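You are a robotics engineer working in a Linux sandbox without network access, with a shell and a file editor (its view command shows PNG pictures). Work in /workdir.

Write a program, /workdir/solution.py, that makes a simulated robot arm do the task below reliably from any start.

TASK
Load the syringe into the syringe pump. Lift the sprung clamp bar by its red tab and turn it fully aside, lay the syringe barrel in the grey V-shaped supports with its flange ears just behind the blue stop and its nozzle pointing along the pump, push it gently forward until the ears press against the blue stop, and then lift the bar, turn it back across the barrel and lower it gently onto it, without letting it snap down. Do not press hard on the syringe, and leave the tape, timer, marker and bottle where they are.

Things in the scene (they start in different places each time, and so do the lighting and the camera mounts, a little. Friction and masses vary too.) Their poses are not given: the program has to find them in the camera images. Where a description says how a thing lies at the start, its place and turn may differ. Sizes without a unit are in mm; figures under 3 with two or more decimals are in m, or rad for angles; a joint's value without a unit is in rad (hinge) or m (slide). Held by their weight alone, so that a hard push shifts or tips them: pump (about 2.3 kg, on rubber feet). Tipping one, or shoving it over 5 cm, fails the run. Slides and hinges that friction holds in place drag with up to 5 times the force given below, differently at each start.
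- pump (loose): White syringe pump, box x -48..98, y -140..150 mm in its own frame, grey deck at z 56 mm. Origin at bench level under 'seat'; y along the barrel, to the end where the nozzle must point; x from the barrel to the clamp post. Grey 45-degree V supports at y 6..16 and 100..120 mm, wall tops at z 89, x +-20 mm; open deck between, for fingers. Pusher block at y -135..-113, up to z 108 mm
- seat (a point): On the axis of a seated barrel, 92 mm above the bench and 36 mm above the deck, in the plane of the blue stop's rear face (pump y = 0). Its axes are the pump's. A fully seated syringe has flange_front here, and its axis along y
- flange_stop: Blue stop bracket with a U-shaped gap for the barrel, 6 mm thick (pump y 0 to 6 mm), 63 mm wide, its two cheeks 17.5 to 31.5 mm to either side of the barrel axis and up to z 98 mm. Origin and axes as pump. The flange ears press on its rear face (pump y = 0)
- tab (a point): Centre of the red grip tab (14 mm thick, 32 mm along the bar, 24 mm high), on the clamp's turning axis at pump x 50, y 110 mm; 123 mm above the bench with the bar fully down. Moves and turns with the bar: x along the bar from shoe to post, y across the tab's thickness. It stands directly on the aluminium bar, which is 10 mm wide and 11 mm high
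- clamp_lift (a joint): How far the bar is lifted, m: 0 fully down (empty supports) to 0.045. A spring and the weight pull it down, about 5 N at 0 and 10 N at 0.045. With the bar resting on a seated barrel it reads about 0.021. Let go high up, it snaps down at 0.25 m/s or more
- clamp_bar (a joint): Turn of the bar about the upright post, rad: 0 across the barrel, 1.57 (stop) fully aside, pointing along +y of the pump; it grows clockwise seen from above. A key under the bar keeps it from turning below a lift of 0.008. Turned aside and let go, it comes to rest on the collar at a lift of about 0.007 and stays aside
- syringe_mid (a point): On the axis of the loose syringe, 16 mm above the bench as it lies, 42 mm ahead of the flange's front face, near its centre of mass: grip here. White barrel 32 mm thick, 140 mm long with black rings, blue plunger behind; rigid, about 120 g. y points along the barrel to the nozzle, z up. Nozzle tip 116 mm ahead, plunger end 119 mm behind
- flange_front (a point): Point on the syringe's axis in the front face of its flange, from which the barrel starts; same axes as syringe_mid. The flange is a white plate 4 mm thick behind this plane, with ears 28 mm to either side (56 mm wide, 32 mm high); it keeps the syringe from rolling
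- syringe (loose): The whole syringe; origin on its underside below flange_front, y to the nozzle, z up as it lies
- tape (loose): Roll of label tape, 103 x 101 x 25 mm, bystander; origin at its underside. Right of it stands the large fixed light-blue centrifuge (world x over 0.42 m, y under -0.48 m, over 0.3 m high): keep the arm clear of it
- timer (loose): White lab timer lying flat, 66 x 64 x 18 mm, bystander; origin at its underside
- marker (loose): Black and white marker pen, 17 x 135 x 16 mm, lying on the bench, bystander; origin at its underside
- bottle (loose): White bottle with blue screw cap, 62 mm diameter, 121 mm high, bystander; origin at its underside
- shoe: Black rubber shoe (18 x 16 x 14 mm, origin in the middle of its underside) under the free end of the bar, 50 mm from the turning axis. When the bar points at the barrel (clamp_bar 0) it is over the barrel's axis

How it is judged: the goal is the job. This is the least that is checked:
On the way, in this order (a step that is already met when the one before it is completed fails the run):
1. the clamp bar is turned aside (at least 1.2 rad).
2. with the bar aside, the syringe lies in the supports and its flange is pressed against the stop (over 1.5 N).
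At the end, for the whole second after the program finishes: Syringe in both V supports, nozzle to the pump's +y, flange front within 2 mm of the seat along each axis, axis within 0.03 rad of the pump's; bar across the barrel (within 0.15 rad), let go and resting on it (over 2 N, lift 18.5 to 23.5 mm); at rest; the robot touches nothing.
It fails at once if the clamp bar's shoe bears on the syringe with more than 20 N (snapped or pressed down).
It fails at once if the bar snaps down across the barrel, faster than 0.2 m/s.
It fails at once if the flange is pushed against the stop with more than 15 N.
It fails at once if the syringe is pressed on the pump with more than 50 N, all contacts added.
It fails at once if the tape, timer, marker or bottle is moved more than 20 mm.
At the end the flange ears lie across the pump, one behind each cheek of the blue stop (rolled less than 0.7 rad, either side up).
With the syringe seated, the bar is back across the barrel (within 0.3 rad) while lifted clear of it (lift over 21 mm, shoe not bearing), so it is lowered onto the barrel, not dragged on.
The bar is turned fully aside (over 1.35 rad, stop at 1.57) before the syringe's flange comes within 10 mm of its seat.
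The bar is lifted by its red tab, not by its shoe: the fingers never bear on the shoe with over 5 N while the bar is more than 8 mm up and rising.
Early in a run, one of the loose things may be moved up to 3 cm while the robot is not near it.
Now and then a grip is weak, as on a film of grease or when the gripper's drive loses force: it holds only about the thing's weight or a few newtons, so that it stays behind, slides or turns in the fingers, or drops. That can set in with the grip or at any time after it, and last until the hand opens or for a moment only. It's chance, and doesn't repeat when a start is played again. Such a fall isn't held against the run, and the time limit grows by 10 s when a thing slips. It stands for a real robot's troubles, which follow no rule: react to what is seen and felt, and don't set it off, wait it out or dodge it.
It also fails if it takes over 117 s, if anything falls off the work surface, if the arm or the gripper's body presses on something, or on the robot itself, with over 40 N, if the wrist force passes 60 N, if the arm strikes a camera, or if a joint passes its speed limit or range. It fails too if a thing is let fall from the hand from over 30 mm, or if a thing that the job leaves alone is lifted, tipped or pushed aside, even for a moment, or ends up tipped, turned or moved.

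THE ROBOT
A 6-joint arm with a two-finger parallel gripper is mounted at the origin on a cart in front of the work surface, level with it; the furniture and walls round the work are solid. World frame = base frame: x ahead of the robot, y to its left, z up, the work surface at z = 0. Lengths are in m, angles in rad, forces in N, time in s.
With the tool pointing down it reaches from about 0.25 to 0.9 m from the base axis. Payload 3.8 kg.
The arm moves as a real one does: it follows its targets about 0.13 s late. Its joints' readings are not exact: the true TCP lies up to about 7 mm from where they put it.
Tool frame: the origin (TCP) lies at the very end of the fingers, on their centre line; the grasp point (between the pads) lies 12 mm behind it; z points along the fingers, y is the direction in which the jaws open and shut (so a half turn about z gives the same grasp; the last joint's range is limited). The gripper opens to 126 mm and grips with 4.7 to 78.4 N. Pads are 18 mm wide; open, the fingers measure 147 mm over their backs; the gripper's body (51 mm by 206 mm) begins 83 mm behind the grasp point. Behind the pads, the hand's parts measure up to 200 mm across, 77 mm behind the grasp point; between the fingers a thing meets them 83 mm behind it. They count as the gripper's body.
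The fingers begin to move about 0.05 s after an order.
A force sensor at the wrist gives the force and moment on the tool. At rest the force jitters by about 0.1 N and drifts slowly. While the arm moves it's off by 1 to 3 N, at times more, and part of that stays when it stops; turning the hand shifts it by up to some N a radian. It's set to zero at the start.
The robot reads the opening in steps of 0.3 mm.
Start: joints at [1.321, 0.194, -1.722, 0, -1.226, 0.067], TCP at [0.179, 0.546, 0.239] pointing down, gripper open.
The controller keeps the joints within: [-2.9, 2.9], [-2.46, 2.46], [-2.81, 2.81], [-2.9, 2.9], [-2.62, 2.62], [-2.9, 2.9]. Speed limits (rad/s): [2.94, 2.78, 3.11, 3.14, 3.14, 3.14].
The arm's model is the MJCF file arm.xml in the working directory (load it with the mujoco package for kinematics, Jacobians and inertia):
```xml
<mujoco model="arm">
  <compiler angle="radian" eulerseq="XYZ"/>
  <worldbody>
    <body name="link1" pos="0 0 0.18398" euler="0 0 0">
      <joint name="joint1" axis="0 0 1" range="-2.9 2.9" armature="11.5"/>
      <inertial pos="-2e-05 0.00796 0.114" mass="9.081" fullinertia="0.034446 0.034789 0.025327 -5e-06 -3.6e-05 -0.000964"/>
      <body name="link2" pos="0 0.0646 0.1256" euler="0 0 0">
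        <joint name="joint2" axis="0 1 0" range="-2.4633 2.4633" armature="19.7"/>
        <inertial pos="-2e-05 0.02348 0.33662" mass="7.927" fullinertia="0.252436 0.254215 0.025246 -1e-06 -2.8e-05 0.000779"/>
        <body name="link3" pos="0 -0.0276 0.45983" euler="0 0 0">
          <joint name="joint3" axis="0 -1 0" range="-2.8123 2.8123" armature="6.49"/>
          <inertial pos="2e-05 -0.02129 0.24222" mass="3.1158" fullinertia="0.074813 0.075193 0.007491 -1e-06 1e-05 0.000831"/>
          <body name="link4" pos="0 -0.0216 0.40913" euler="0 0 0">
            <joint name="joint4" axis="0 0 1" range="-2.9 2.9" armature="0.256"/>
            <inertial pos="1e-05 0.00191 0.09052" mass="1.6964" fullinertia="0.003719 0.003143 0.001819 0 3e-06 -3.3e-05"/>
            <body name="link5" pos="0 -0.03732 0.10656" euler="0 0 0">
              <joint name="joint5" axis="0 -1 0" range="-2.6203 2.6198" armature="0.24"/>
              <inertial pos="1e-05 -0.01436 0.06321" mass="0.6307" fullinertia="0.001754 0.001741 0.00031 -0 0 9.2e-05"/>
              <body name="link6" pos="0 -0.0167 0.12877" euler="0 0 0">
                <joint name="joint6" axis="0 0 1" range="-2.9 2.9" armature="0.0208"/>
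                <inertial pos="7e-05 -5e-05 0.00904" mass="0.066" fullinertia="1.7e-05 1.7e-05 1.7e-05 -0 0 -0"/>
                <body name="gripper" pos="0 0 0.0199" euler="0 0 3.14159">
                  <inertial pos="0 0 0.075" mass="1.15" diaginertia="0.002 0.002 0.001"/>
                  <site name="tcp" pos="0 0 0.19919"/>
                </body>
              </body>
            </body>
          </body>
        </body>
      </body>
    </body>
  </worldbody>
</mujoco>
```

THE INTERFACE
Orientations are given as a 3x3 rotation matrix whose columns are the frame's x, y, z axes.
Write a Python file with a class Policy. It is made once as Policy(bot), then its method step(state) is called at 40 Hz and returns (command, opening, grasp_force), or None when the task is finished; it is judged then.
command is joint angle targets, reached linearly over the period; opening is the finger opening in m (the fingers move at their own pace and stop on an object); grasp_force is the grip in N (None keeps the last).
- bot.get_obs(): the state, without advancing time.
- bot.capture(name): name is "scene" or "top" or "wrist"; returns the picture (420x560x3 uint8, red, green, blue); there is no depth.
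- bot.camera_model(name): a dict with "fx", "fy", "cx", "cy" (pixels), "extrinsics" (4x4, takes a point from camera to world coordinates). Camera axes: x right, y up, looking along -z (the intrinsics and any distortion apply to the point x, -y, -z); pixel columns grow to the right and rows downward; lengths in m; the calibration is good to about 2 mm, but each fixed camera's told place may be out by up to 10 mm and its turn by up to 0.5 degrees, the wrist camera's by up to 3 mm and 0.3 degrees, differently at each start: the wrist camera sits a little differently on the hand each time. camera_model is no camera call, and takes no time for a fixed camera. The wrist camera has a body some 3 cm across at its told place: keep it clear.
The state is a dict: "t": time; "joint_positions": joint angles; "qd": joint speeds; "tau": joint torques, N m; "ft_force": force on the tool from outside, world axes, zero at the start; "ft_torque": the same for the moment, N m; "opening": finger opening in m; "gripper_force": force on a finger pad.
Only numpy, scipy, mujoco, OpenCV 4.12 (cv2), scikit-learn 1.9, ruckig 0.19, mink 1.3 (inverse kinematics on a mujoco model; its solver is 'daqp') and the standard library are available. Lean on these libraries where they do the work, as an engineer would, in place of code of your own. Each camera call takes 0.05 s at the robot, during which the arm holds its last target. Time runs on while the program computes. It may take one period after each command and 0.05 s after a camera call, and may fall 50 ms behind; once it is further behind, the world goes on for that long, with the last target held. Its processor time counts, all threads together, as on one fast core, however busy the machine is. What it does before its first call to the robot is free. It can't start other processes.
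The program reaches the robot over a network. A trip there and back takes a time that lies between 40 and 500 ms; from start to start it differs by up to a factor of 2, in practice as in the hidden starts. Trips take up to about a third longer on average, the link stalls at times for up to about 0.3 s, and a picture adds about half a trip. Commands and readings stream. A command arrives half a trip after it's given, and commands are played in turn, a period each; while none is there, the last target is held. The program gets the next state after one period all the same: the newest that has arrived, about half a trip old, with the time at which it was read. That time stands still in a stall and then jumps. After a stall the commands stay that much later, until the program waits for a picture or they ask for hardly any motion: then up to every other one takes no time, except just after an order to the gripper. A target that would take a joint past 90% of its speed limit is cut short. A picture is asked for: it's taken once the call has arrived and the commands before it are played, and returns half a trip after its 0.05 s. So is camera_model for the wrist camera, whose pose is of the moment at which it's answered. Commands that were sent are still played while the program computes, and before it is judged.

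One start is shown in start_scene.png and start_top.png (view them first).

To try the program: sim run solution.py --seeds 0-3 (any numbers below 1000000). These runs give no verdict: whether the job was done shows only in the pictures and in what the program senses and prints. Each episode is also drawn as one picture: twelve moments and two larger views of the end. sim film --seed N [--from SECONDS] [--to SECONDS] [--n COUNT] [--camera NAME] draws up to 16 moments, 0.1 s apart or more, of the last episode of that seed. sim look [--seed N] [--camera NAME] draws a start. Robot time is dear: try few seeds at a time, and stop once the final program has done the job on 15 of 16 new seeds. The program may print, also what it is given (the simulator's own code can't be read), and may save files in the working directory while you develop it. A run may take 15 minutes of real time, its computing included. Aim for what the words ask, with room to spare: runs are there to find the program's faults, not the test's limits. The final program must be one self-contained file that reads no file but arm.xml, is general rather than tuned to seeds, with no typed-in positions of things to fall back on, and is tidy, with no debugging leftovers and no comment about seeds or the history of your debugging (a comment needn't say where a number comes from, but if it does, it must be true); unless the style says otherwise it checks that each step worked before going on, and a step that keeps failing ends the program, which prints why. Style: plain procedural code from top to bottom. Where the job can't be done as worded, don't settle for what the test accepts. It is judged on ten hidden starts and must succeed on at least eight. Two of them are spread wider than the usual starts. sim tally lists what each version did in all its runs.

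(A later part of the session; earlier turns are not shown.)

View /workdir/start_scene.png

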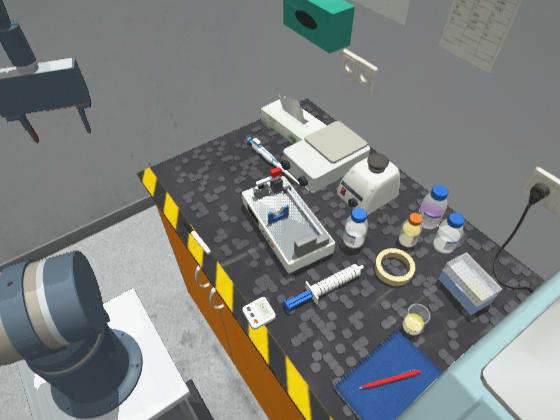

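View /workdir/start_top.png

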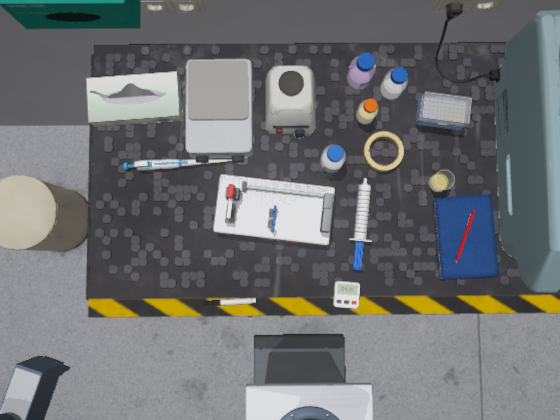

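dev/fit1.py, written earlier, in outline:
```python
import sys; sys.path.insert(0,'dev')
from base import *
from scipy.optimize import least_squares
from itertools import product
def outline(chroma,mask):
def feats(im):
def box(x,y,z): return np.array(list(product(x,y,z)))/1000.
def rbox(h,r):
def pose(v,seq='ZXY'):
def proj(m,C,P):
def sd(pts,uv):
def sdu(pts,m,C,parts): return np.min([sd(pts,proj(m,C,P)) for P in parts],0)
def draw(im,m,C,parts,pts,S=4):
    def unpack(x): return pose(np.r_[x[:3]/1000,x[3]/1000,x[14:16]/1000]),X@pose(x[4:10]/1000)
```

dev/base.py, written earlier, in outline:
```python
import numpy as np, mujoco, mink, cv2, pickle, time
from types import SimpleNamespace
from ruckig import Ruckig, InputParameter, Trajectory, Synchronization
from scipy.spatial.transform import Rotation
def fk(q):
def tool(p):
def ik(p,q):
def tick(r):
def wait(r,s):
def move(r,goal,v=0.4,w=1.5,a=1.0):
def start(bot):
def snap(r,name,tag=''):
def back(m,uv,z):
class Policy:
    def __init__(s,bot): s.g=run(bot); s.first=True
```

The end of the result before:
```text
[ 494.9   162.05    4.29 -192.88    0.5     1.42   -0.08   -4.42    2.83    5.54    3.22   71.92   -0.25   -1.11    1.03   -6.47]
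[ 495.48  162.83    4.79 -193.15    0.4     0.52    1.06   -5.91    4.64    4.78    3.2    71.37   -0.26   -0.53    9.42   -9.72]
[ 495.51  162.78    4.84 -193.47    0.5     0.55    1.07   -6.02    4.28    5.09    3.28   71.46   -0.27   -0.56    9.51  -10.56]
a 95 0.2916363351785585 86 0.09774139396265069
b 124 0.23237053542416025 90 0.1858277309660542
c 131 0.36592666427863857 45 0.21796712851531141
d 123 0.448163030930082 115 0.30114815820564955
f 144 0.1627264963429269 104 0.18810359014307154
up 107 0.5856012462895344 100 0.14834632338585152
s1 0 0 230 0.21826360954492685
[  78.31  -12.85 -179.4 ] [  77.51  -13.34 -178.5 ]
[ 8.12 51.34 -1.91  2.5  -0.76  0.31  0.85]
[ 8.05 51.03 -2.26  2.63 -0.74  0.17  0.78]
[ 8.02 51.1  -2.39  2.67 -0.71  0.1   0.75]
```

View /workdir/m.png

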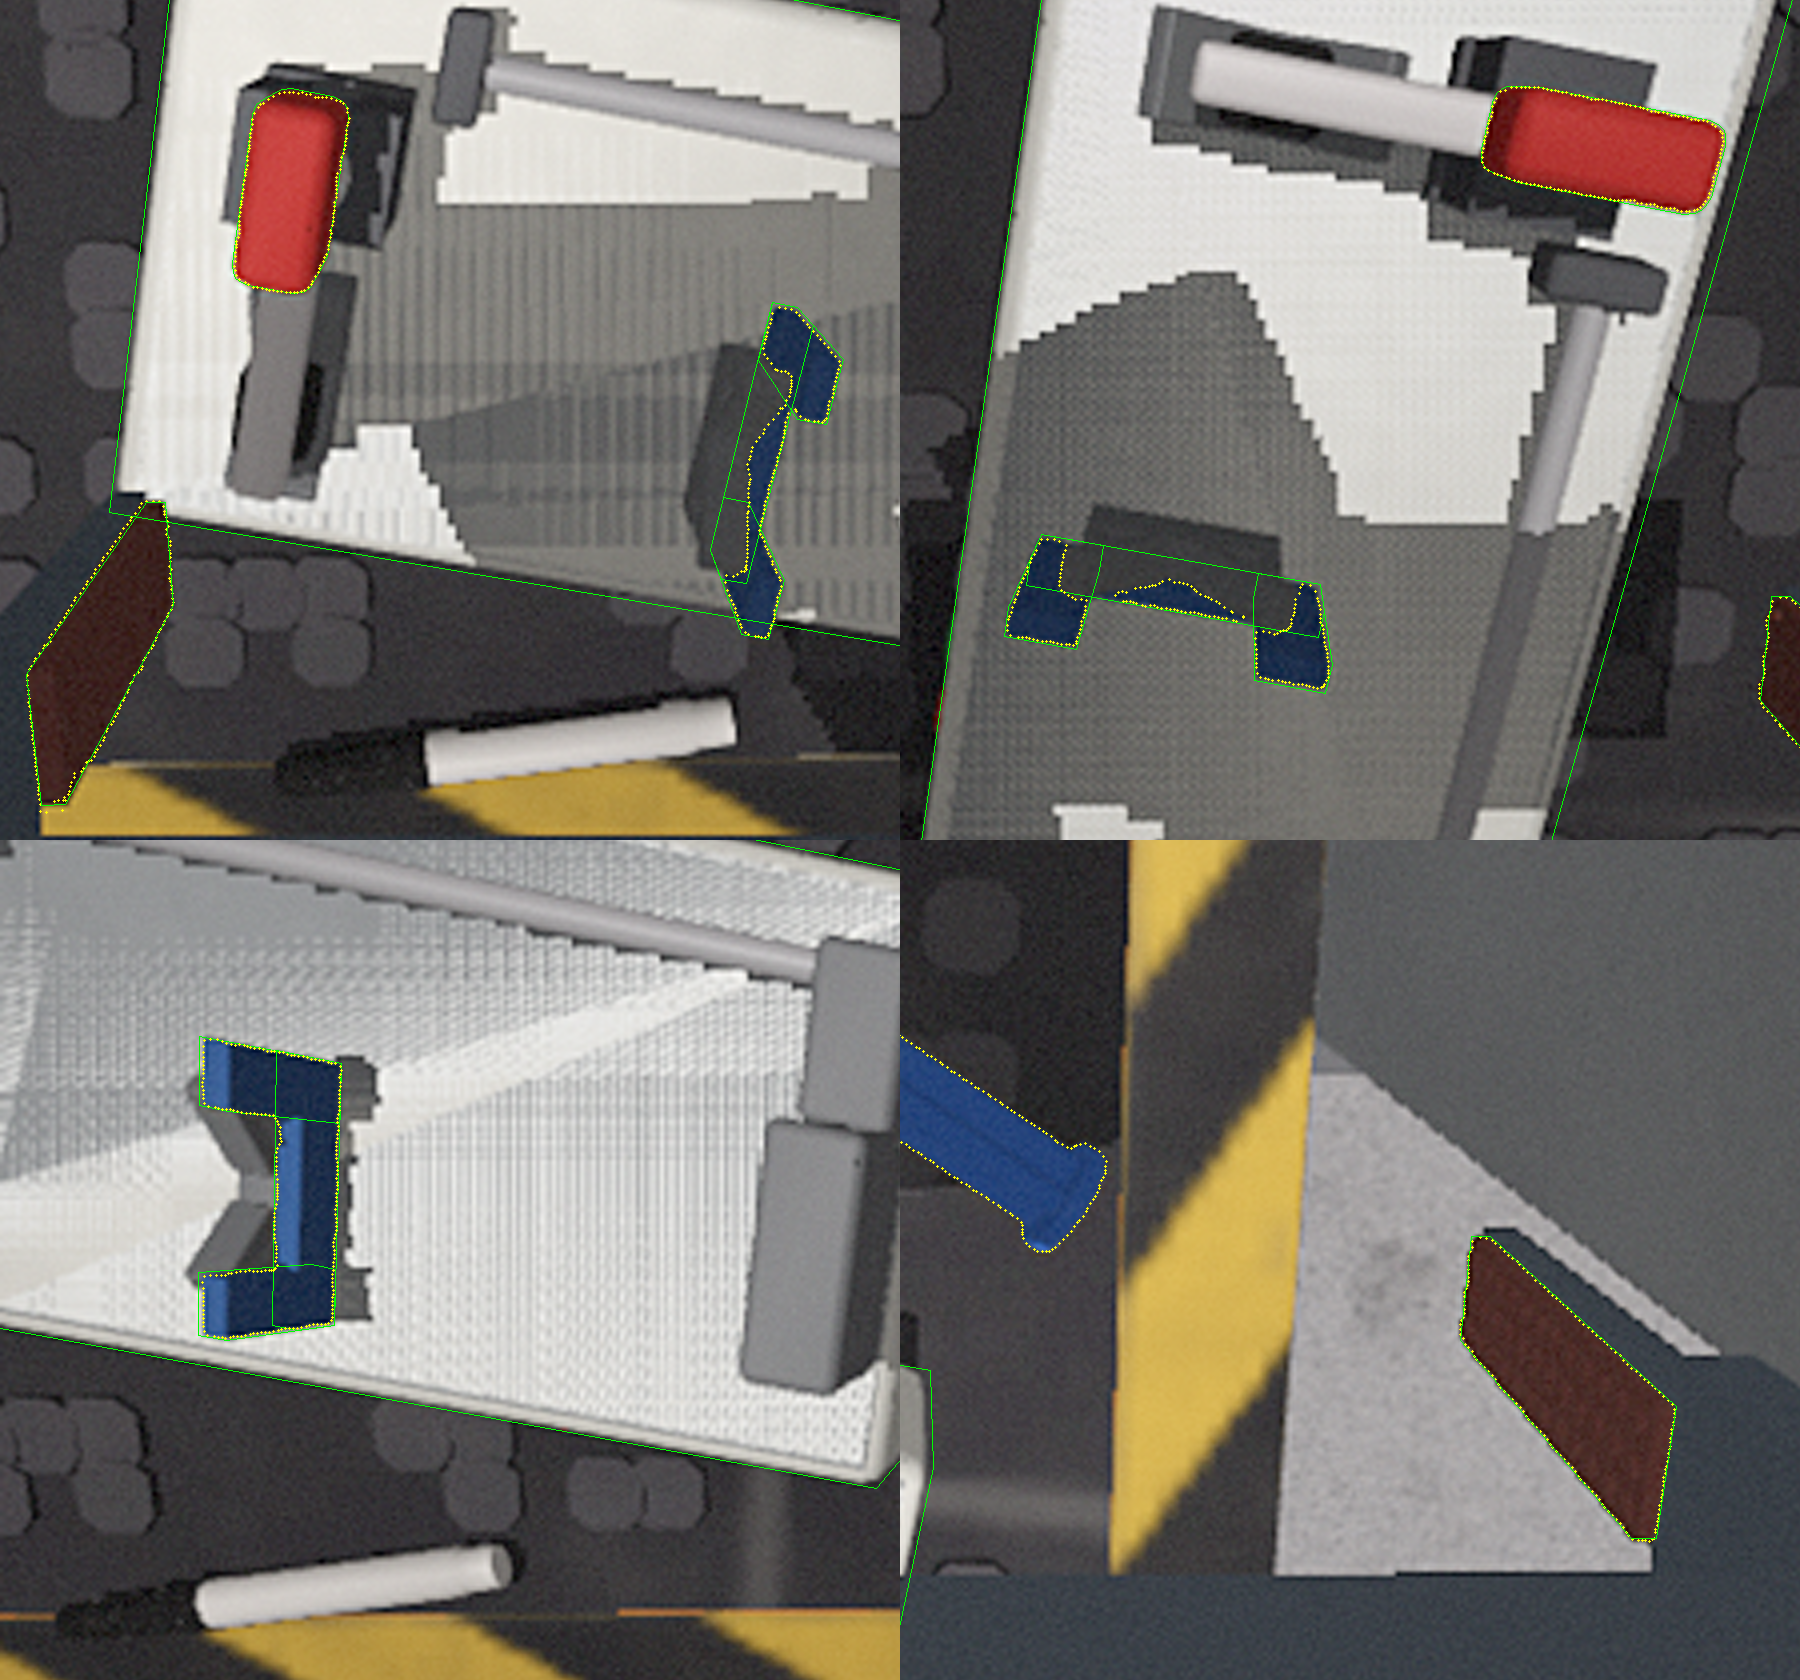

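```bash
cd /workdir; cat > dev/fit2.py <<'E'
import sys; sys.path.insert(0,'dev')
from fit1 import *
pics,log=pickle.load(open('data/p1_5701.pkl','rb'))
W=[p for p in pics if p['name']=='wrist']; X=inv(fk(W[0]['s']['joint_positions']))@W[0]['m']['extrinsics']; m=W[0]['m']; Xc=pickle.load(open('data/Xc.pkl','rb'))
V=[p for p in W if p['tag'] in('s1','s2')]
for p in V: p['f']=feats(p['im']); p['C']=p['m']['extrinsics']@inv(X)@Xc
mm=dict(m,extrinsics=V[1]['C']); a=back(mm,(91.5,91.5),.02); b=back(mm,(317,240),.02); print(a,b,np.linalg.norm(a-b))
yaw=np.arctan2(*(a-b)[1::-1])-np.pi/2; o=b+(a-b)*77/235
th=np.linspace(0,2*np.pi,24,endpoint=False)
cyl=lambda r,y0,y1:np.array([[r*np.cos(t),y,r*np.sin(t)] for t in th for y in(y0,y1)])/1000
parts=lambda d:[box((-d[0],d[0]),(-75,-4),(-1.2,1.2)),box((-1.2,1.2),(-75,-4),(-d[0],d[0])),cyl(d[1],-77,-77+d[2])]
x=np.r_[o*1000,yaw*1000,10,14,4]
for gate in(15,4,2):
    for p in V:
        b=p['f']['blue']; C=inv(pose(x[:4]/1000))@p['C']; p['b']=b[(abs(sdu(b,m,C,parts(x[4:])))<gate)&(sdu(b,m,C,[box((-28,28),(-4,0),(-16,16))])>2)]
    x=least_squares(lambda x:np.concatenate([sdu(p['b'],m,inv(pose(x[:4]/1000))@p['C'],parts(x[4:]))+.4 for p in V]),x,loss='cauchy',f_scale=gate/4).x; print(x)
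out=[]
for p in V:
    C=inv(pose(x[:4]/1000))@p['C']; ys=np.arange(-20,165,.1)
    g=p['im'].astype(np.float32).mean(2)
    pr=np.mean([cv2.remap(g,proj(m,C,np.c_[ys*0+16*np.sin(t),ys,ys*0+16*np.cos(t)]/1000)[None].astype(np.float32),None,cv2.INTER_CUBIC)[0] for t in np.linspace(-.4,.4,9)],0)
    from scipy.signal import find_peaks
    k,pp=find_peaks(-pr,prominence=15); print(ys[k],pp['prominences']/(pp['prominences']+pr[k]))
    im=cv2.resize(p['im'][...,::-1],None,fx=4,fy=4,interpolation=cv2.INTER_CUBIC)
    draw(im,m,C,parts(x[4:])+[box((-28,28),(-4,0),(-16,16)),cyl(16,0,140),cyl(4,140,158)],p['b']); out.append(im)
cv2.imwrite('m.png',np.hstack([out[0][60:1060,950:1700],out[1][200:1200,300:1350]]))
E
python dev/fit2.py
```

View /workdir/m.png

```text
[ 0.58 -0.15  0.02] [ 0.39 -0.01  0.02] 0.23747671037929477
[  449.68   -57.4     22.72 -2184.3     10.57    13.72     6.18]
[  450.44   -58.03    23.26 -2184.49    10.56    14.12     5.11]
[  450.61   -58.16    23.33 -2184.38    10.55    14.14     4.97]
[ 16.7  26.8  37.3  47.7  58.1  68.9  78.9  89.4  99.8 110.3 121. ] [0.59 0.37 0.38 0.39 0.4  0.65 0.46 0.4  0.46 0.45 0.77]
[ 17.7  27.7  38.2  48.6  59.1  69.9  79.9  90.6 101.  111.6 122.4 161.1] [0.71 0.42 0.46 0.49 0.55 0.86 0.44 0.49 0.52 0.47 0.85 0.22]
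```

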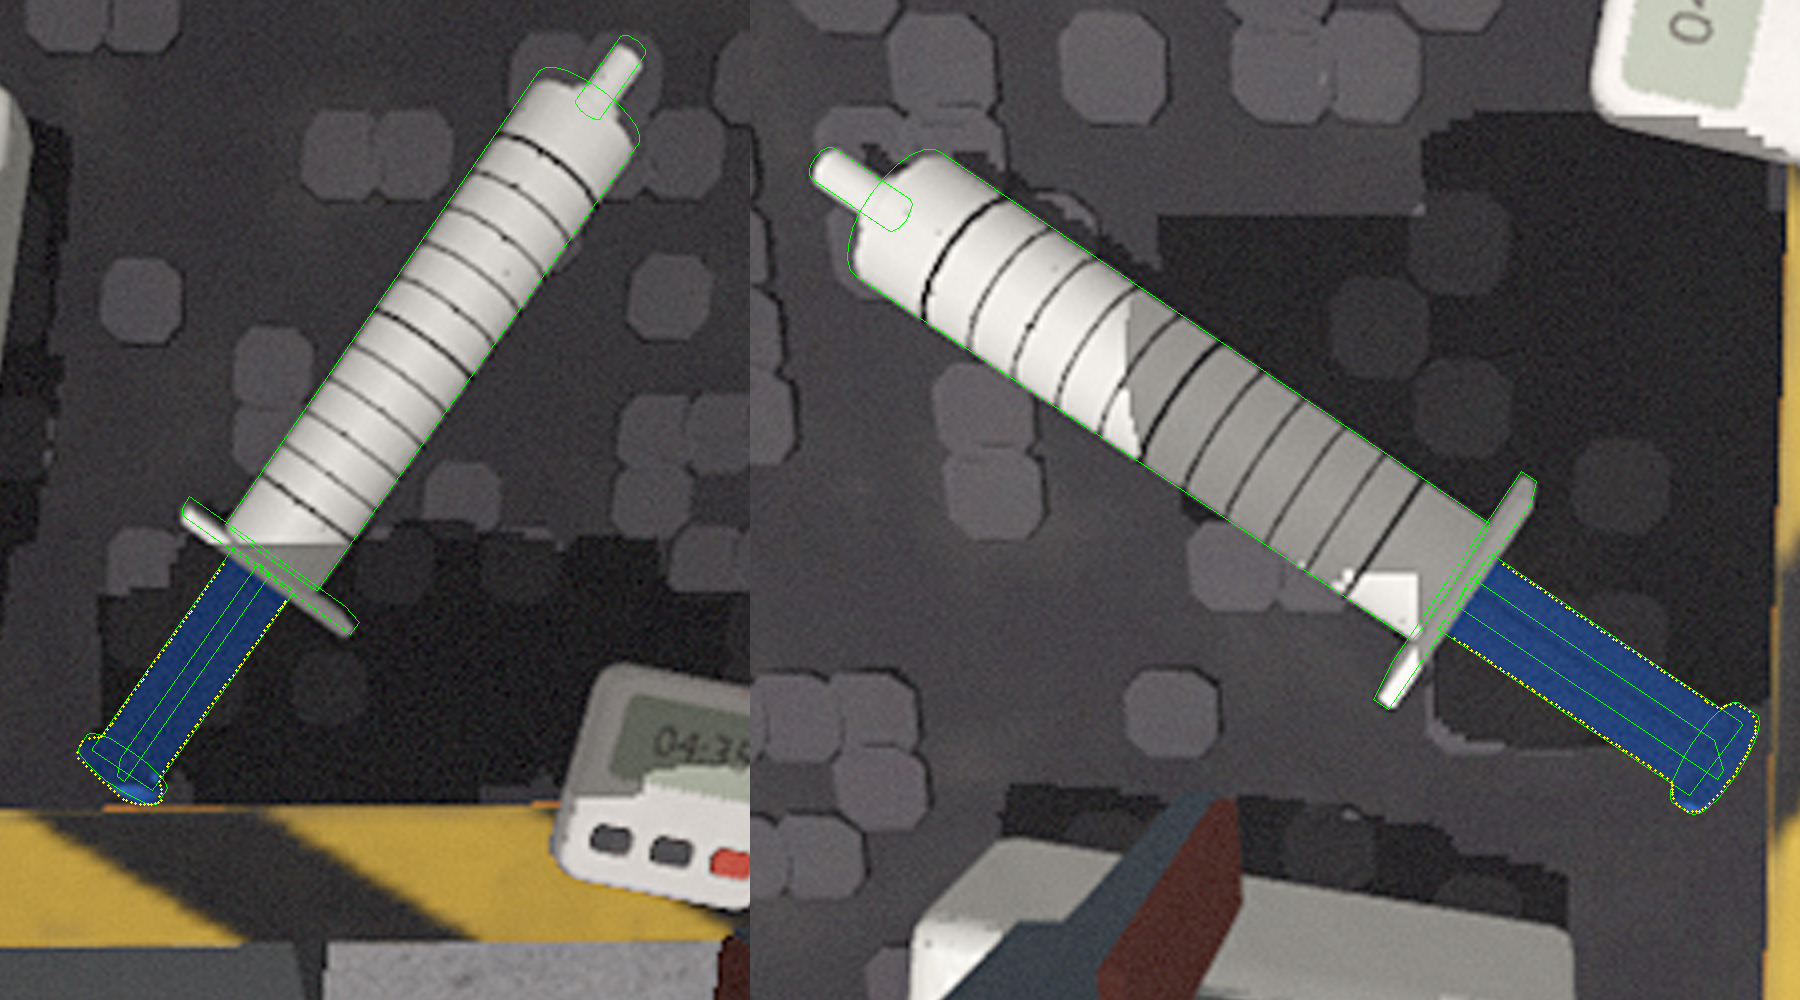

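```bash
cd /workdir; cat >> dev/fit1.py <<'E'
    for p in V:
        def r1(y):
            C=inv(pose(np.r_[y[:4]/1000,y[4:6]/1000]))@p['T']@Xc
            return np.r_[sdu(p['r'],m,C,[rbox((16,7,12),x[10])+[.05,.11,.123]])-x[12],sdu(p['b'],m,C,stop(x[11]))-x[13],(y[4:6]-x[14:16])/1]
        s=least_squares(r1,np.r_[x[:4],x[14:16]],loss='cauchy',f_scale=.4); P=pose(s.x/1000)
        print(p['tag'],s.x,(P@[.05,.11,.123,1])[:3]*1000,(P@[0,0,.092,1])[:3]*1000,np.median(abs(s.fun)))
E
python dev/fit1.py | tail -7
```

```text
a [ 495.73  162.87    5.78 -194.08    9.43  -10.51] [564.51 260.26 130.33] [494.62 162.2   97.77] 0.1343748263614864
b [ 495.22  162.75    4.71 -193.41    9.47  -10.46] [563.94 260.18 129.26] [494.11 162.08  96.7 ] 0.17152602815838885
c [ 496.14  163.64    5.31 -196.19   16.29  -10.54] [564.96 260.05 130.6 ] [494.9  162.36  97.29] 0.13542731540619002
d [ 495.48  161.62    6.28 -191.76   -2.12  -10.6 ] [564.3  260.58 129.57] [494.56 162.    98.28] 0.11229933313151422
f [ 495.46  162.74    4.45 -193.18    9.3   -10.31] [564.17 260.2  128.97] [494.36 162.08  96.44] 0.1647143211320176
up [ 496.01  163.06    5.87 -193.99    9.42  -10.47] [564.78 260.46 130.41] [494.9  162.39  97.86] 0.1619825713874909
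s1 [ 495.51  162.87    4.4  -197.66    9.65  -10.67] [564.61 259.99 128.98] [494.37 162.19  96.39] 0.17220203285084124
```

```bash
cd /workdir; cat > dev/core.py <<'E'
"""Load a syringe into a syringe pump.

The job is written as generators: each `yield` hands one command to the robot and gets its newest state back.
Lengths are in m, angles in rad, forces in N. A pose is (x, y, z, yaw, pitch, roll).
"""
from itertools import product
from types import SimpleNamespace

import cv2
import mink
import mujoco
import numpy as np
from numpy.linalg import inv, norm
from ruckig import InputParameter, Ruckig, Synchronization, Trajectory
from scipy.optimize import least_squares
from scipy.spatial.transform import Rotation

PERIOD = 0.025
UP = np.array([0.0, 0.0, 1.0])
WIDE_OPEN = 0.126


class StepFailed(Exception):
    """A step did not work; the message says why."""


# ---------------------------------------------------------------- geometry

def frame(pose):
    """4x4 transform of a pose. Pitch turns about the frame's x axis, roll about its y axis."""
    matrix = np.eye(4)
    matrix[:3, :3] = Rotation.from_euler("ZXY", pose[3:6]).as_matrix()
    matrix[:3, 3] = pose[:3]
    return matrix


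def pose_of(matrix):
    return np.r_[matrix[:3, 3], Rotation.from_matrix(matrix[:3, :3]).as_euler("ZXY")]


def place(x=0.0, y=0.0, z=0.0, yaw=0.0, pitch=0.0, roll=0.0):
    return frame([x, y, z, yaw, pitch, roll])


def apply(matrix, points):
    return np.asarray(points) @ matrix[:3, :3].T + matrix[:3, 3]


def wrap(angle):
    return (angle + np.pi) % (2 * np.pi) - np.pi


def grid(xs, ys, zs):
    """All combinations of coordinates given in mm, as points in m. Two values each make a box's corners."""
    return np.array(list(product(xs, ys, zs))) / 1000


def cylinder(radius, ys):
    turn = np.linspace(0, 2 * np.pi, 20, endpoint=False)
    return np.array([(radius * np.cos(a), y, radius * np.sin(a)) for a in turn for y in ys]) / 1000


def rounded_box(half_sizes, radius):
    bulge = np.array([d for d in product((0, 0.6, 1), repeat=3) if max(d) == 1])
    corner = np.array(half_sizes) - radius + radius * bulge / norm(bulge, axis=1, keepdims=True)
    return np.vstack([corner * signs for signs in product((-1, 1), repeat=3)]) / 1000


# Shapes are lists of convex parts. Pump frame:
STOP = [grid((-31.5, -17.5), (0, 6), (56, 98)), grid((17.5, 31.5), (0, 6), (56, 98)),
        grid((-31.5, 31.5), (0, 6), (56, 71.5))]
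REAR_SUPPORT = [grid((-22, 22), (6, 16), (56, 89))]
SEAT = place(z=0.092)
# Tab frame:
TAB = [rounded_box((16, 7, 12), 3.2)]
# Syringe frame, with its origin at flange_front:
PLUNGER = [grid((-10.5, 10.5), (-75, -4), (-1.2, 1.2)), grid((-1.2, 1.2), (-75, -4), (-10.5, 10.5)),
           cylinder(14, (-77, -72))]
FLANGE = [grid((-28, 28), (-4, 0), (-16, 16))]
BARREL = [cylinder(16, (0, 140))]
BARREL_RADIUS = 0.016
FIRST_RING, RING_PITCH, RING_COUNT = 0.0175, 0.0105, 11
# The hand frame is the tool frame turned over: z up from the fingertips, x to the wrist camera, y along the jaws.
TOOL_IN_HAND = place(pitch=np.pi)
HAND_BODY = [grid((-26, 26), (-103, 103), (95, 150))]


def pad_shape(opening):
    return [grid((-8, 8), (side * opening * 500, side * (opening * 500 + 2.6)), (2.2, 51)) for side in (-1, 1)]


def finger_shape(opening):
    gap = opening * 500
    return [np.vstack([grid((-9, 9), (side * gap, side * (gap + 9)), (0,)),
                       grid((-11, 11), (side * gap, side * (gap + 24)), (55,))]) for side in (-1, 1)]


def tab_frame(pump):
    """pump is a pose followed by the bar's lift and turn."""
    return frame(pump) @ place(0.050, 0.110, 0.123 + pump[6], -pump[7])


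# ---------------------------------------------------------------- vision

def project(view, points):
    local = (points - view.camera[:3, 3]) @ view.camera[:3, :3]
    return view.centre + view.focal * local[..., :2] / local[..., 2:] * (-1, 1)


def rays(view, pixels):
    flat = (pixels - view.centre) / view.focal * (1, -1)
    return np.c_[flat, -np.ones(len(flat))] @ view.camera[:3, :3].T


def back_project(view, pixels, height):
    direction, eye = rays(view, pixels), view.camera[:3, 3]
    return eye + direction * (height - eye[2]) / direction[:, 2:]


def sample(image, pixels):
    """Values of an image at an (n, m, 2) array of pixels; 0 outside it."""
    return cv2.remap(image.astype(np.float32), pixels.astype(np.float32), None, cv2.INTER_LINEAR)


def outline(mask, chroma):
    """Sub-pixel points round a colour mask, where the chroma falls fastest."""
    mask = cv2.morphologyEx(mask.astype(np.uint8), cv2.MORPH_OPEN, np.ones((3, 3), np.uint8))
    contours = [c[:, 0] for c in cv2.findContours(mask, cv2.RETR_LIST, cv2.CHAIN_APPROX_NONE)[0] if len(c) > 16]
    if not contours:
        return np.zeros((0, 2))
    pixels = np.vstack(contours)
    down, right = np.gradient(cv2.GaussianBlur(mask.astype(np.float32), (0, 0), 1.5))
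    outward = -np.dstack([right, down])[pixels[:, 1], pixels[:, 0]]
    outward /= norm(outward, axis=1, keepdims=True) + 1e-9
    steps = np.arange(-2.5, 3.1, 0.5)
    profile = sample(chroma, pixels[:, None] + steps[:, None] * outward[:, None])
    fall = np.maximum(-np.diff(profile), 0) ** 2 + 1e-9
    return pixels + outward * (fall @ (steps[1:] - 0.25) / fall.sum(axis=1))[:, None]


def make_view(image, lens, camera):
    """A picture with its camera and the colour masks and outlines found in it."""
    r, g, b = cv2.GaussianBlur(image.astype(np.float32), (0, 0), 0.5).transpose(2, 0, 1)
    view = SimpleNamespace(camera=camera, focal=np.array([lens["fx"], lens["fy"]]),
                           centre=np.array([lens["cx"], lens["cy"]]))
    view.red = (r > 2.7 * g) & (r - g > 45)
    view.blue = (b > 1.9 * r) & (b - r > 25)
    view.white = np.clip((np.minimum(np.minimum(r, g), b) - 70) / 60, 0, 1)
    grey = image.mean(axis=2).astype(np.float32)
    surround = cv2.morphologyEx(grey, cv2.MORPH_CLOSE, np.ones((5, 5), np.uint8))
    view.lines = (grey < 0.75 * surround) & (surround > 90)
    view.line_pixels = np.argwhere(view.lines)[:, ::-1].astype(float)
    view.red_outline = outline(view.red, r - g)
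    view.blue_outline = outline(view.blue, b - r)
    view.pad_outline = outline((r > 1.45 * np.maximum(g, b)) & (r - g > 12) & (g < 1.6 * b) & ~view.red, r - g)
    return view


def silhouette_distance(view, pixels, where, shape):
    """Distance in pixels from the silhouette of a shape placed by the transform `where`; negative inside."""
    distances = []
    for part in shape:
        corners = project(view, apply(where, part))
        hull = corners[cv2.convexHull(corners.astype(np.float32), returnPoints=False)[:, 0]]
        edges = np.roll(hull, -1, axis=0) - hull
        normals = edges[:, ::-1] * (1, -1) / norm(edges, axis=1, keepdims=True)
        distances.append((pixels @ normals.T - (hull * normals).sum(axis=1)).max(axis=1))
    return np.min(distances, axis=0)


def unhidden(view, pixels, where, shape):
    return pixels[silhouette_distance(view, pixels, where, shape) > 2]


def clear_of_hand(view, pixels):
    return unhidden(view, pixels, view.hand, finger_shape(view.opening) + HAND_BODY)


def search(view, seeds, anchor, probes):
    """Coarse search for a level thing whose point `anchor` lies on one of the seed pixels, at any yaw.

    anchor's z is its height in the world. probes are (image, points, weight). Returns the best score and pose.
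    """
    pixels = np.argwhere(seeds)[:, ::-1]
    if not len(pixels):
        return -np.inf, np.zeros(6)
    spots = back_project(view, pixels, anchor[2])
    spots = spots[np.unique(np.round(spots / 0.004), axis=0, return_index=True)[1]]
    best = -np.inf, None
    for yaw in np.radians(np.arange(-180, 180, 4)):
        turn = place(yaw=yaw)
        origins = spots - apply(turn, anchor)
        scores = sum(weight * sample(image, project(view, origins[:, None] + apply(turn, points))).mean(axis=1)
                     for image, points, weight in probes)
        if scores.max() > best[0]:
            best = scores.max(), np.r_[origins[scores.argmax()], yaw, 0, 0]
    return best


def fit(start, spread, features, gates):
    """Adjust parameters so that pixels fall on a model, ignoring those further off than each gate in turn.

    spread is how far each parameter may plausibly be from start; 0 holds it. features(parameters) lists pairs of
    pixels and a function distance(pixels, parameters). Returns the parameters and each pair's count of close pixels.
    """
    start, spread = np.array(start, float), np.array(spread, float)
    axes = np.diag(spread)[spread > 0]
    shift = np.zeros(len(axes))

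    def residuals(shift, pairs, gate):
        errors = np.concatenate([distance(pixels, start + shift @ axes) for pixels, distance in pairs])
        return np.r_[gate / 3 * np.arcsinh(errors * 3 / gate), 2 * shift]

    def within(gate):
        now = start + shift @ axes
        return [(pixels[np.abs(distance(pixels, now)) < gate], distance) for pixels, distance in features(now)]

    for gate in gates:
        shift = least_squares(residuals, shift, args=(within(gate), gate), ftol=1e-3, max_nfev=12).x
    return start + shift @ axes, [len(pixels) for pixels, _ in within(1.2)]


EDGE_INSET = 0.4  # pixels by which a colour outline lies inside the true silhouette


def calibrate_mount(view):
    """Correct the wrist camera's pose on the hand from where it sees the open finger pads."""
    pads = pad_shape(view.opening)

    def distance(pixels, error):
        return silhouette_distance(view, pixels, frame(error) @ view.hand, pads)

    def distance(pixels, error):
        return silhouette_distance(view, pixels, view.hand @ frame(error), pads)

    error, (count,) = fit(np.zeros(6), [0.005] * 3 + [0.003, 0.001, 0.001], lambda _: [(view.pad_outline, distance)], (12, 4, 2))
    print('mount',np.round(error*1000,2),count)
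    if count < 120:
        raise StepFailed("the wrist camera does not see the finger pads")
    return inv(view.hand @ frame(error)) @ view.camera


def search_pump(view):
    blue = cv2.dilate(view.blue.astype(np.uint8), np.ones((3, 3), np.uint8))
    rim = np.vstack([grid((-40, 90), range(-130, 141, 30), (56,)), grid(range(-30, 90, 20), (140,), (56,))])
    score, pose = search(view, view.red, np.array([0.050, 0.110, 0.133]), [
        (view.red, grid((40, 50, 60), (106, 114), (133,)), 1.0),
        (blue, grid((-28, -21, 21, 28), (3,), (80, 97)), 1.0),
        (view.white, rim, 1.0),
        (view.white, grid((-62, 112), range(-130, 141, 30), (56,)), -0.5)])
    print('search pump',score,pose)
    if score < 1.4:
        raise StepFailed("the pump is not to be seen")
    return np.r_[pose, 0, 0]


def fit_pump(view, guess, spread, gates, syringe=None):
    """Fit the pump and its bar to the outlines of the red tab and the blue stop."""
    def features(pump):
        red, blue = clear_of_hand(view, view.red_outline), clear_of_hand(view, view.blue_outline)
        if apply(inv(frame(pump)), view.camera[:3, 3])[1] > 0.003:
            blue = unhidden(view, blue, frame(pump), REAR_SUPPORT)
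        if syringe is not None:
            red, blue = (unhidden(view, p, frame(syringe), PLUNGER + FLANGE + BARREL) for p in (red, blue))
        return [(red, lambda p, x: silhouette_distance(view, p, tab_frame(x), TAB) + EDGE_INSET),
                (blue, lambda p, x: silhouette_distance(view, p, frame(x), STOP) + EDGE_INSET)]

    return fit(guess, spread, features, gates)


def search_syringe(view, height):
    z = (1000 * height,)
    seeds = cv2.erode(view.blue.astype(np.uint8), np.ones((3, 3), np.uint8))
    seeds[cv2.morphologyEx(seeds, cv2.MORPH_OPEN, np.ones((41, 41), np.uint8)) > 0] = 0
    score, pose = search(view, seeds, np.array([0, -0.040, height]), [
        (view.blue, grid((-5, 5), range(-72, -7, 8), z), 2.0),
        (view.blue, np.vstack([grid((-20, 20), range(-60, -7, 13), z), grid((-5, 5), (-86, 4), z)]), -1.5),
        (view.white, grid((-9, 0, 9), range(5, 136, 13), z), 1.0),
        (view.white, grid((-26, 26), range(15, 136, 20), z), -0.4)])
    return score, pose + [0, 0, height, 0, 0, 0]


def ring_distance(view, pixels, syringe):
    """Distance in pixels from the nearest of the barrel's black rings."""
    to_syringe = inv(frame(syringe))
    eye, direction = apply(to_syringe, view.camera[:3, 3]), rays(view, pixels) @ to_syringe[:3, :3].T
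    across = direction[:, ::2]
    rate = norm(across, axis=1)
    nearest = -across @ eye[::2] / rate ** 2
    miss = norm(eye[::2] + nearest[:, None] * across, axis=1)
    depth = nearest - np.sqrt(np.maximum(BARREL_RADIUS ** 2 - miss ** 2, 0)) / rate
    along = eye[1] + depth * direction[:, 1] - FIRST_RING
    along -= np.clip(np.round(along / RING_PITCH), 0, RING_COUNT - 1) * RING_PITCH
    return np.copysign(np.hypot(along, np.maximum(miss - BARREL_RADIUS, 0)), along) * view.focal[0] / depth


def fit_syringe(view, guess, spread):
    """Fit the syringe to the outline of its blue plunger, then to its rings as well."""
    blue, lines = clear_of_hand(view, view.blue_outline), clear_of_hand(view, view.line_pixels)

    def plunger_distance(pixels, syringe):
        where = frame(syringe)
        distance = silhouette_distance(view, pixels, where, PLUNGER)
        if apply(inv(frame(guess)), view.camera[:3, 3])[1] > -0.002:
            distance = np.maximum(distance, -silhouette_distance(view, pixels, where, FLANGE))
        return distance + EDGE_INSET

    plunger, rings = (blue, plunger_distance), (lines, lambda p, x: ring_distance(view, p, x))
    rough, _ = fit(guess, np.multiply(spread, [1, 1, 0.2, 1, 0.1, 1]), lambda _: [plunger], (10, 4))
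    return fit(rough, spread, lambda _: [plunger, rings], (6, 3, 2))


# ---------------------------------------------------------------- arm and gripper

def connect(bot):
    model = mujoco.MjModel.from_xml_path("arm.xml")
    robot = SimpleNamespace(bot=bot, arm=mink.Configuration(model), limits=[mink.ConfigurationLimit(model)],
                            task=mink.FrameTask("tcp", "site", position_cost=1.0, orientation_cost=0.5),
                            opening=WIDE_OPEN, grip=20.0)
    robot.lens = bot.camera_model("wrist")
    robot.state = bot.get_obs()
    robot.joints = np.array(robot.state["joint_positions"])
    robot.target = pose_of(hand_frame(robot))
    robot.mount = inv(hand_frame(robot)) @ robot.lens["extrinsics"]
    return robot


def hand_frame(robot):
    """Where the joint readings put the hand."""
    robot.arm.update(robot.state["joint_positions"])
    return robot.arm.get_transform_frame_to_world("tcp", "site").as_matrix() @ TOOL_IN_HAND


def command(robot, target):
    """Aim the hand at a pose for one period."""
    robot.target = np.array(target)
    robot.arm.update(robot.joints)
    robot.task.set_target(mink.SE3.from_matrix(frame(target) @ TOOL_IN_HAND))
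    for _ in range(2):
        step = mink.solve_ik(robot.arm, [robot.task], 1.0, "daqp", damping=1e-9, limits=robot.limits)
        robot.arm.integrate_inplace(step, 1.0)
    robot.joints = robot.arm.q.copy()
    robot.state = yield robot.joints, robot.opening, robot.grip


def hold(robot, seconds):
    """Stay put; returns the mean wrist force meanwhile."""
    forces = []
    for _ in range(round(seconds / PERIOD)):
        robot.state = yield robot.joints, robot.opening, robot.grip
        forces.append(robot.state["ft_force"])
    return np.mean(forces, axis=0)


def wait_until(robot, condition, timeout):
    for _ in range(round(timeout / PERIOD)):
        if condition():
            return True
        yield from hold(robot, PERIOD)
    return False


def settle(robot):
    """Wait until the readings show that the arm has arrived."""
    def arrived():
        return np.abs(robot.state["joint_positions"] - robot.joints).max() < 0.005 and norm(robot.state["qd"]) < 0.02
    yield from wait_until(robot, arrived, 1.5)


def hand_pose(matrix):
    """Pose for a hand frame, with the yaw counted from the arm's bearing so that the last joint is not wound up."""
    pose = pose_of(matrix)
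    bearing = np.arctan2(pose[1], pose[0])
    pose[3] = bearing + wrap(pose[3] - bearing)
    return pose


def move(robot, goal, speed=0.45, spin=1.8, stop=None):
    """Move the hand in a straight line to a frame. Returns True if the condition `stop` cut the move short."""
    plan, path = InputParameter(6), Trajectory(6)
    plan.current_position, plan.target_position = list(robot.target), list(hand_pose(goal))
    plan.max_velocity = [speed] * 3 + [spin] * 3
    plan.max_acceleration = [1.0] * 3 + [4.0] * 3
    plan.max_jerk = [8.0] * 3 + [30.0] * 3
    plan.synchronization = Synchronization.Phase
    Ruckig(6).calculate(plan, path)
    for time in np.arange(PERIOD, path.duration + PERIOD, PERIOD):
        yield from command(robot, path.at_time(min(time, path.duration))[0])
        if stop and stop():
            return True
    return False


def wrist_view(robot):
    yield from hold(robot, 0.45)
    image = robot.bot.capture("wrist")
    robot.state = robot.bot.get_obs()
    hand = hand_frame(robot)
    view = make_view(image, robot.lens, hand @ robot.mount)
    view.hand, view.opening = hand, robot.state["opening"]
    return view


def top_view(robot):
    lens = robot.bot.camera_model("top")
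    return make_view(robot.bot.capture("top"), lens, np.array(lens["extrinsics"]))


def set_fingers(robot, opening, grip):
    """Open or close, and wait until the fingers have got there or stopped on something."""
    robot.opening, robot.grip = opening, grip
    closing = opening < robot.state["opening"]

    def done():
        return abs(robot.state["opening"] - opening) < 0.002 or closing and robot.state["gripper_force"] > 0.7 * grip
    yield from wait_until(robot, done, 2.0)


class Policy:
    def __init__(self, bot):
        self.commands = job(bot)
        self.started = False

    def step(self, state):
        try:
            command = self.commands.send(state if self.started else None)
        except StopIteration:
            return None
        self.started = True
        return command
E
cat > dev/rec.py <<'E'

import pickle as _pk, time as _tm, sys as _sys
_P=Policy
class _Bot:
    def __init__(s,b,rec): s.b=b; s.rec=rec
    def get_obs(s): return s.b.get_obs()
    def camera_model(s,n):
        m=s.b.camera_model(n); s.rec['models'][n]=(m,s.b.get_obs()); return m
    def capture(s,n):
        im=s.b.capture(n); s.rec['pics'].append(dict(name=n,im=im,s=s.b.get_obs())); return im
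class Policy:
    def __init__(s,bot):
        np.set_printoptions(precision=4,suppress=True,linewidth=170)
        s.rec=dict(models={},pics=[],log=[]); s.p=_P(_Bot(bot,s.rec)); s.name=None
    def step(s,st):
        try: c=s.p.step(st)
        except Exception:
            import traceback; print(traceback.format_exc()); c=None
        g=s.p.commands; names=[]
        while g is not None and g.gi_frame is not None: names.append(f'{g.gi_code.co_name}:{g.gi_frame.f_lineno}'); g=g.gi_yieldfrom
        if c is not None: s.rec['log'].append((names,c,st))
        if c is None or (st['t']>114 and s.name is None):
            s.name='data/r_%d.pkl'%(_tm.time()*10%1e7); _pk.dump(s.rec,open(s.name,'wb')); print('saved',s.name)
        return c
E
cat > dev/off1.py <<'E'
import sys,pickle,time; sys.path.insert(0,'dev')
from core import *
import base
np.set_printoptions(precision=4,suppress=True,linewidth=200)
pics,log=pickle.load(open('data/p1_5701.pkl','rb'))
t=time.time(); top=make_view(pics[0]['im'],pics[0]['m'],pics[0]['m']['extrinsics']); print(time.time()-t); search_pump(top); print(time.time()-t); print(search_syringe(top,.016),time.time()-t)
W=[p for p in pics if p['name']=='wrist']; X=inv(base.fk(W[0]['s']['joint_positions'])@TOOL_IN_HAND)@W[0]['m']['extrinsics']
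for p in W:
    v=make_view(p['im'],p['m'],p['m']['extrinsics']); v.hand=v.camera@inv(X); v.opening=p['s']['opening']
    if p['tag']=='o': continue
    print('--',p['tag']); M=calibrate_mount(v); v.camera=v.hand@M; t=time.time()
    if p['tag'] in('a','b','d','f','up'):
        g=search_pump(v); x,c=fit_pump(v,g,[.02,.02,.01,.1,.005,.005,0,0],(15,5,2)); print(x,c,apply(tab_frame(x),[0,0,0]),time.time()-t)
    if p['tag'] in('s1','s2'):
        s,g=search_syringe(v,.016); print(s,g,time.time()-t); print(fit_syringe(v,g,[.02,.02,.02,.1,.2,0]),time.time()-t)
E
python dev/off1.py
```

```text
0.028660058975219727
search pump 2.858064 [ 0.4981  0.1646  0.     -0.2094  0.      0.    ]
0.07604050636291504
(np.float32(2.9973412), array([ 0.4414, -0.0705,  0.016 , -2.1642,  0.    ,  0.    ])) 1.0166778564453125
-- 
mount [-1.63 -1.28  0.23  1.74  0.02  0.01] 285
-- a
mount [-1.7  -1.28 -0.02  1.23 -0.03  0.06] 311
search pump 2.873328 [ 0.49    0.1644  0.     -0.2094  0.      0.    ]
[ 0.4943  0.1623  0.005  -0.1859  0.0002 -0.0002  0.      0.    ] [95, 85] [0.5637 0.2612 0.128 ] 0.05643320083618164
-- b
mount [-1.71 -1.32 -0.04  1.4  -0.19  0.07] 311
search pump 2.8251681 [ 0.4941  0.1606  0.     -0.2094  0.      0.    ]
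[ 0.4943  0.1624  0.0043 -0.1862  0.0008 -0.0006  0.      0.    ] [124, 83] [0.5637 0.2612 0.1275] 0.05471086502075195
-- c
mount [-1.83 -1.33 -0.05  2.18 -0.02  0.03] 320
-- d
mount [-1.81 -1.34 -0.03  2.11 -0.01  0.03] 306
search pump 2.5989323 [ 0.494   0.165   0.     -0.2094  0.      0.    ]
[ 0.4954  0.162   0.0054 -0.1855 -0.0007 -0.001   0.      0.    ] [123, 177] [0.5647 0.261  0.1284] 0.06685876846313477
-- e
mount [-1.79 -1.32 -0.04  2.46  0.05  0.04] 304
-- f
mount [-1.86 -1.35 -0.06  2.32 -0.03 -0.  ] 331
search pump 2.5669646 [ 0.4937  0.1599  0.     -0.1396  0.      0.    ]
[ 0.494   0.1619  0.0036 -0.1889  0.0002  0.0001  0.      0.    ] [144, 99] [0.5638 0.2606 0.1266] 0.0580134391784668
-- up
mount [-1.7  -1.29  0.06  1.02 -0.13  0.1 ] 303
search pump 2.9067826 [ 0.4942  0.1602  0.     -0.2094  0.      0.    ]
[ 0.4948  0.1626  0.0051 -0.1861  0.0004 -0.0004  0.      0.    ] [107, 96] [0.5642 0.2614 0.1282] 0.05391860008239746
-- s1
mount [-1.68 -1.29  0.04  2.22  0.04 -0.02] 319
2.9865043 [ 0.4484 -0.0555  0.016  -2.234   0.      0.    ] 0.11600995063781738
(array([ 0.4488, -0.0574,  0.0224, -2.1856, -0.0129,  0.    ]), [135, 373]) 0.1546189785003662
-- s2
mount [-1.74 -1.35 -0.03  2.37 -0.07 -0.01] 320
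2.9211378 [ 0.4507 -0.0521  0.016  -2.1642  0.      0.    ] 0.05384969711303711
(array([ 0.451 , -0.0573,  0.0219, -2.1774, -0.0013,  0.    ]), [171, 547]) 0.09652280807495117
```

```bash
cd /workdir; python - <<'E'
s=open('dev/core.py').read()
s=s.replace('''    seeds[cv2.morphologyEx(seeds, cv2.MORPH_OPEN, np.ones((41, 41), np.uint8)) > 0] = 0
''','''    too_wide = int(0.04 * view.focal[0] / (view.camera[2, 3] - height))
    seeds[cv2.morphologyEx(seeds, cv2.MORPH_OPEN, np.ones((too_wide, too_wide), np.uint8)) > 0] = 0
''')
s=s.replace('''    def distance(pixels, error):
        return silhouette_distance(view, pixels, frame(error) @ view.hand, pads)

''','')
open('dev/core.py','w').write(s)
E
cat > dev/exp1.py <<'E'

def job(bot):
    robot=connect(bot)
    pump=search_pump(top_view(robot))
    yield from move(robot,frame(pump)@place(-0.01,0.05,0.18))
    v=yield from wrist_view(robot)
    robot.mount=calibrate_mount(v); v.camera=v.hand@robot.mount
    pump,c=fit_pump(v,search_pump(v),[.02,.02,.01,.1,.005,.005,0,0],(15,5,2)); print(pump,c); pump[4:6]=0
    robot.opening=.034
    G=tab_frame(pump)@place(z=-.009)
    yield from move(robot,G@place(z=.04))
    yield from move(robot,G,.08); yield from settle(robot); f0=yield from hold(robot,.3)
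    yield from set_fingers(robot,0,30)
    yield from hold(robot,1.0); print('grip',robot.state['opening'],(yield from hold(robot,.2))-f0)
    v=yield from wrist_view(robot); print(fit_pump(v,pump,[0,0,0,0,0,0,.01,0],(8,3,2)))
    L=G@place(z=.017)
    yield from move(robot,L,.03); yield from hold(robot,.8)
    v=yield from wrist_view(robot); print(fit_pump(v,pump+[0,0,0,0,0,0,.017,0],[0,0,0,0,0,0,.01,0],(8,3,2)))
    for d in [(.001,0),(-.001,0),(0,0)]:
        yield from move(robot,L@place(*d),.01); yield from hold(robot,1.5)
    yield from move(robot,L@place(yaw=-1.57),spin=.9); yield from hold(robot,.8)
    yield from move(robot,G@place(z=.010,yaw=-1.57),.02)
    yield from move(robot,G@place(z=.006,yaw=-1.57),.002); yield from hold(robot,1.)
    yield from set_fingers(robot,.034,20)
    yield from move(robot,G@place(z=.06,yaw=-1.57))
    robot.opening=WIDE_OPEN
    yield from move(robot,frame(pump)@place(0.01,0.07,0.18,yaw=-1.57))
    v=yield from wrist_view(robot); pump,c=fit_pump(v,pump+[0,0,0,0,0,0,.007,1.57],[.005,.005,.003,.02,.005,.005,.003,.2],(10,4,2)); print(pump,c); pump[4:6]=0
    s,sy=search_syringe(top_view(robot),.016); print(s,sy)
    yield from move(robot,frame(sy)@place(0,.042,.155,yaw=-np.pi/2))
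    v=yield from wrist_view(robot); s,sy=search_syringe(v,.016+pump[2]); sy,c=fit_syringe(v,sy,[.02,.02,.02,.1,.2,0]); print(s,sy,c); sy[4]=0
    H=place(0,.044,-.010,yaw=-np.pi/2); robot.opening=.046
    yield from move(robot,frame(sy)@H@place(z=.04)); yield from move(robot,frame(sy)@H,.06); yield from settle(robot); f0=yield from hold(robot,.3)
    yield from set_fingers(robot,0,25); print('grip',robot.state['opening'],(yield from hold(robot,.3))-f0)
    yield from move(robot,frame(sy)@H@place(z=.155),.25)
    v=yield from wrist_view(robot); x,c=fit_syringe(v,pose_of(v.hand@inv(H)),[.005,.005,.005,.02,.1,0]); print('in hand',pose_of(inv(v.hand)@frame(x)),c,robot.state['ft_force']-f0)
    yield from move(robot,frame(pump)@place(-.05,.03,.175)@H)
    v=yield from wrist_view(robot); x,c=fit_syringe(v,pose_of(v.hand@inv(H)),[.005,.005,.005,.02,.1,0]); print('in hand',pose_of(inv(v.hand)@frame(x)),c)
    pump,c=fit_pump(v,pump,[.005,.005,.003,.02,.005,.005,.001,.05],(10,4,2),x); print(pump,c); pump[4:6]=0
    S=frame(pump)@SEAT
    yield from move(robot,S@place(y=-.008,z=.04)@H)
    yield from move(robot,S@place(y=-.008,z=.005)@H,.05); yield from settle(robot); f0=yield from hold(robot,.3)
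    robot.grip=4.7
    yield from move(robot,S@place(y=-.008,z=-.003)@H,.003); yield from hold(robot,1.)
    yield from move(robot,S@place(y=.003,z=-.003)@H,.003); yield from hold(robot,1.)
    yield from set_fingers(robot,.046,20)
    yield from move(robot,S@place(z=.09)@H); robot.opening=WIDE_OPEN
    yield from move(robot,frame(pump)@place(0.0,0.05,0.18,yaw=-1.57))
    v=yield from wrist_view(robot); x,c=fit_syringe(v,pose_of(S),[.005,.005,.005,.02,.1,0]); pump,c2=fit_pump(v,pump,[.005,.005,.003,.02,.005,.005,.001,.05],(10,4,2),x); print(pump,c2,pose_of(inv(frame(pump)@SEAT)@frame(x)),c); pump[4:6]=0
    robot.opening=.034; pump[6:]=.007,1.57
    G=tab_frame(pump)@place(z=-.009)
    yield from move(robot,G@place(z=.04))
    yield from move(robot,G,.08); yield from settle(robot); f0=yield from hold(robot,.3)
    yield from set_fingers(robot,0,30)
    yield from move(robot,G@place(z=.022),.03); v=yield from wrist_view(robot)
    yield from move(robot,G@place(z=.022,yaw=1.57),spin=.9); yield from hold(robot,.8)
    yield from move(robot,G@place(z=.017,yaw=1.57),.02)
    yield from move(robot,G@place(z=.0132,yaw=1.57),.002); yield from hold(robot,1.)
    yield from set_fingers(robot,.034,20)
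    yield from move(robot,G@place(z=.06,yaw=1.57)); robot.opening=WIDE_OPEN
    yield from move(robot,frame(pump)@place(-0.01,0.05,0.19)); v=yield from wrist_view(robot)
E
cat dev/core.py dev/exp1.py dev/rec.py > dev/t.py; sim run dev/t.py --seeds 1
```

```text
seed 1: ran (4.4 s, 0.12 s of it while the program computed)
  peaks (forces smoothed over 0.04 s; joint_speed as a share of its limit): {'wrist_N': 1.99, 'joint_speed': 0.42}
  printed:
    search pump 2.8948946 [0.5463 0.1249 0.     0.1396 0.     0.    ]
    mount [-1.28  1.53 -0.41  1.58 -0.16  0.02] 274
    search pump 1.305356 [0.5575 0.1156 0.     0.2094 0.     0.    ]
    Traceback (most recent call last):
      File "/workdir/dev/t.py", line 505, in step
        try: c=s.p.step(st)
               ~~~~~~~~^^^^
      File "/workdir/dev/t.py", line 424, in step
        command = self.commands.send(state if self.started else None)
      File "/workdir/dev/t.py", line 436, in job
        pump,c=fit_pump(v,search_pump(v),[.02,.02,.01,.1,.005,.005,0,0],(15,5,2)); print(pump,c); pump[4:6]=0
                          ~~~~~~~~~~~^^^
      File "/workdir/dev/t.py", line 250, in search_pump
        raise StepFailed("the pump is not to be seen")
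    program.StepFailed: the pump is not to be seen
    
    saved data/r_2208245.pkl
seed 1 drawn, picture: /workdir/pics/film_3_1.png
1 run
```

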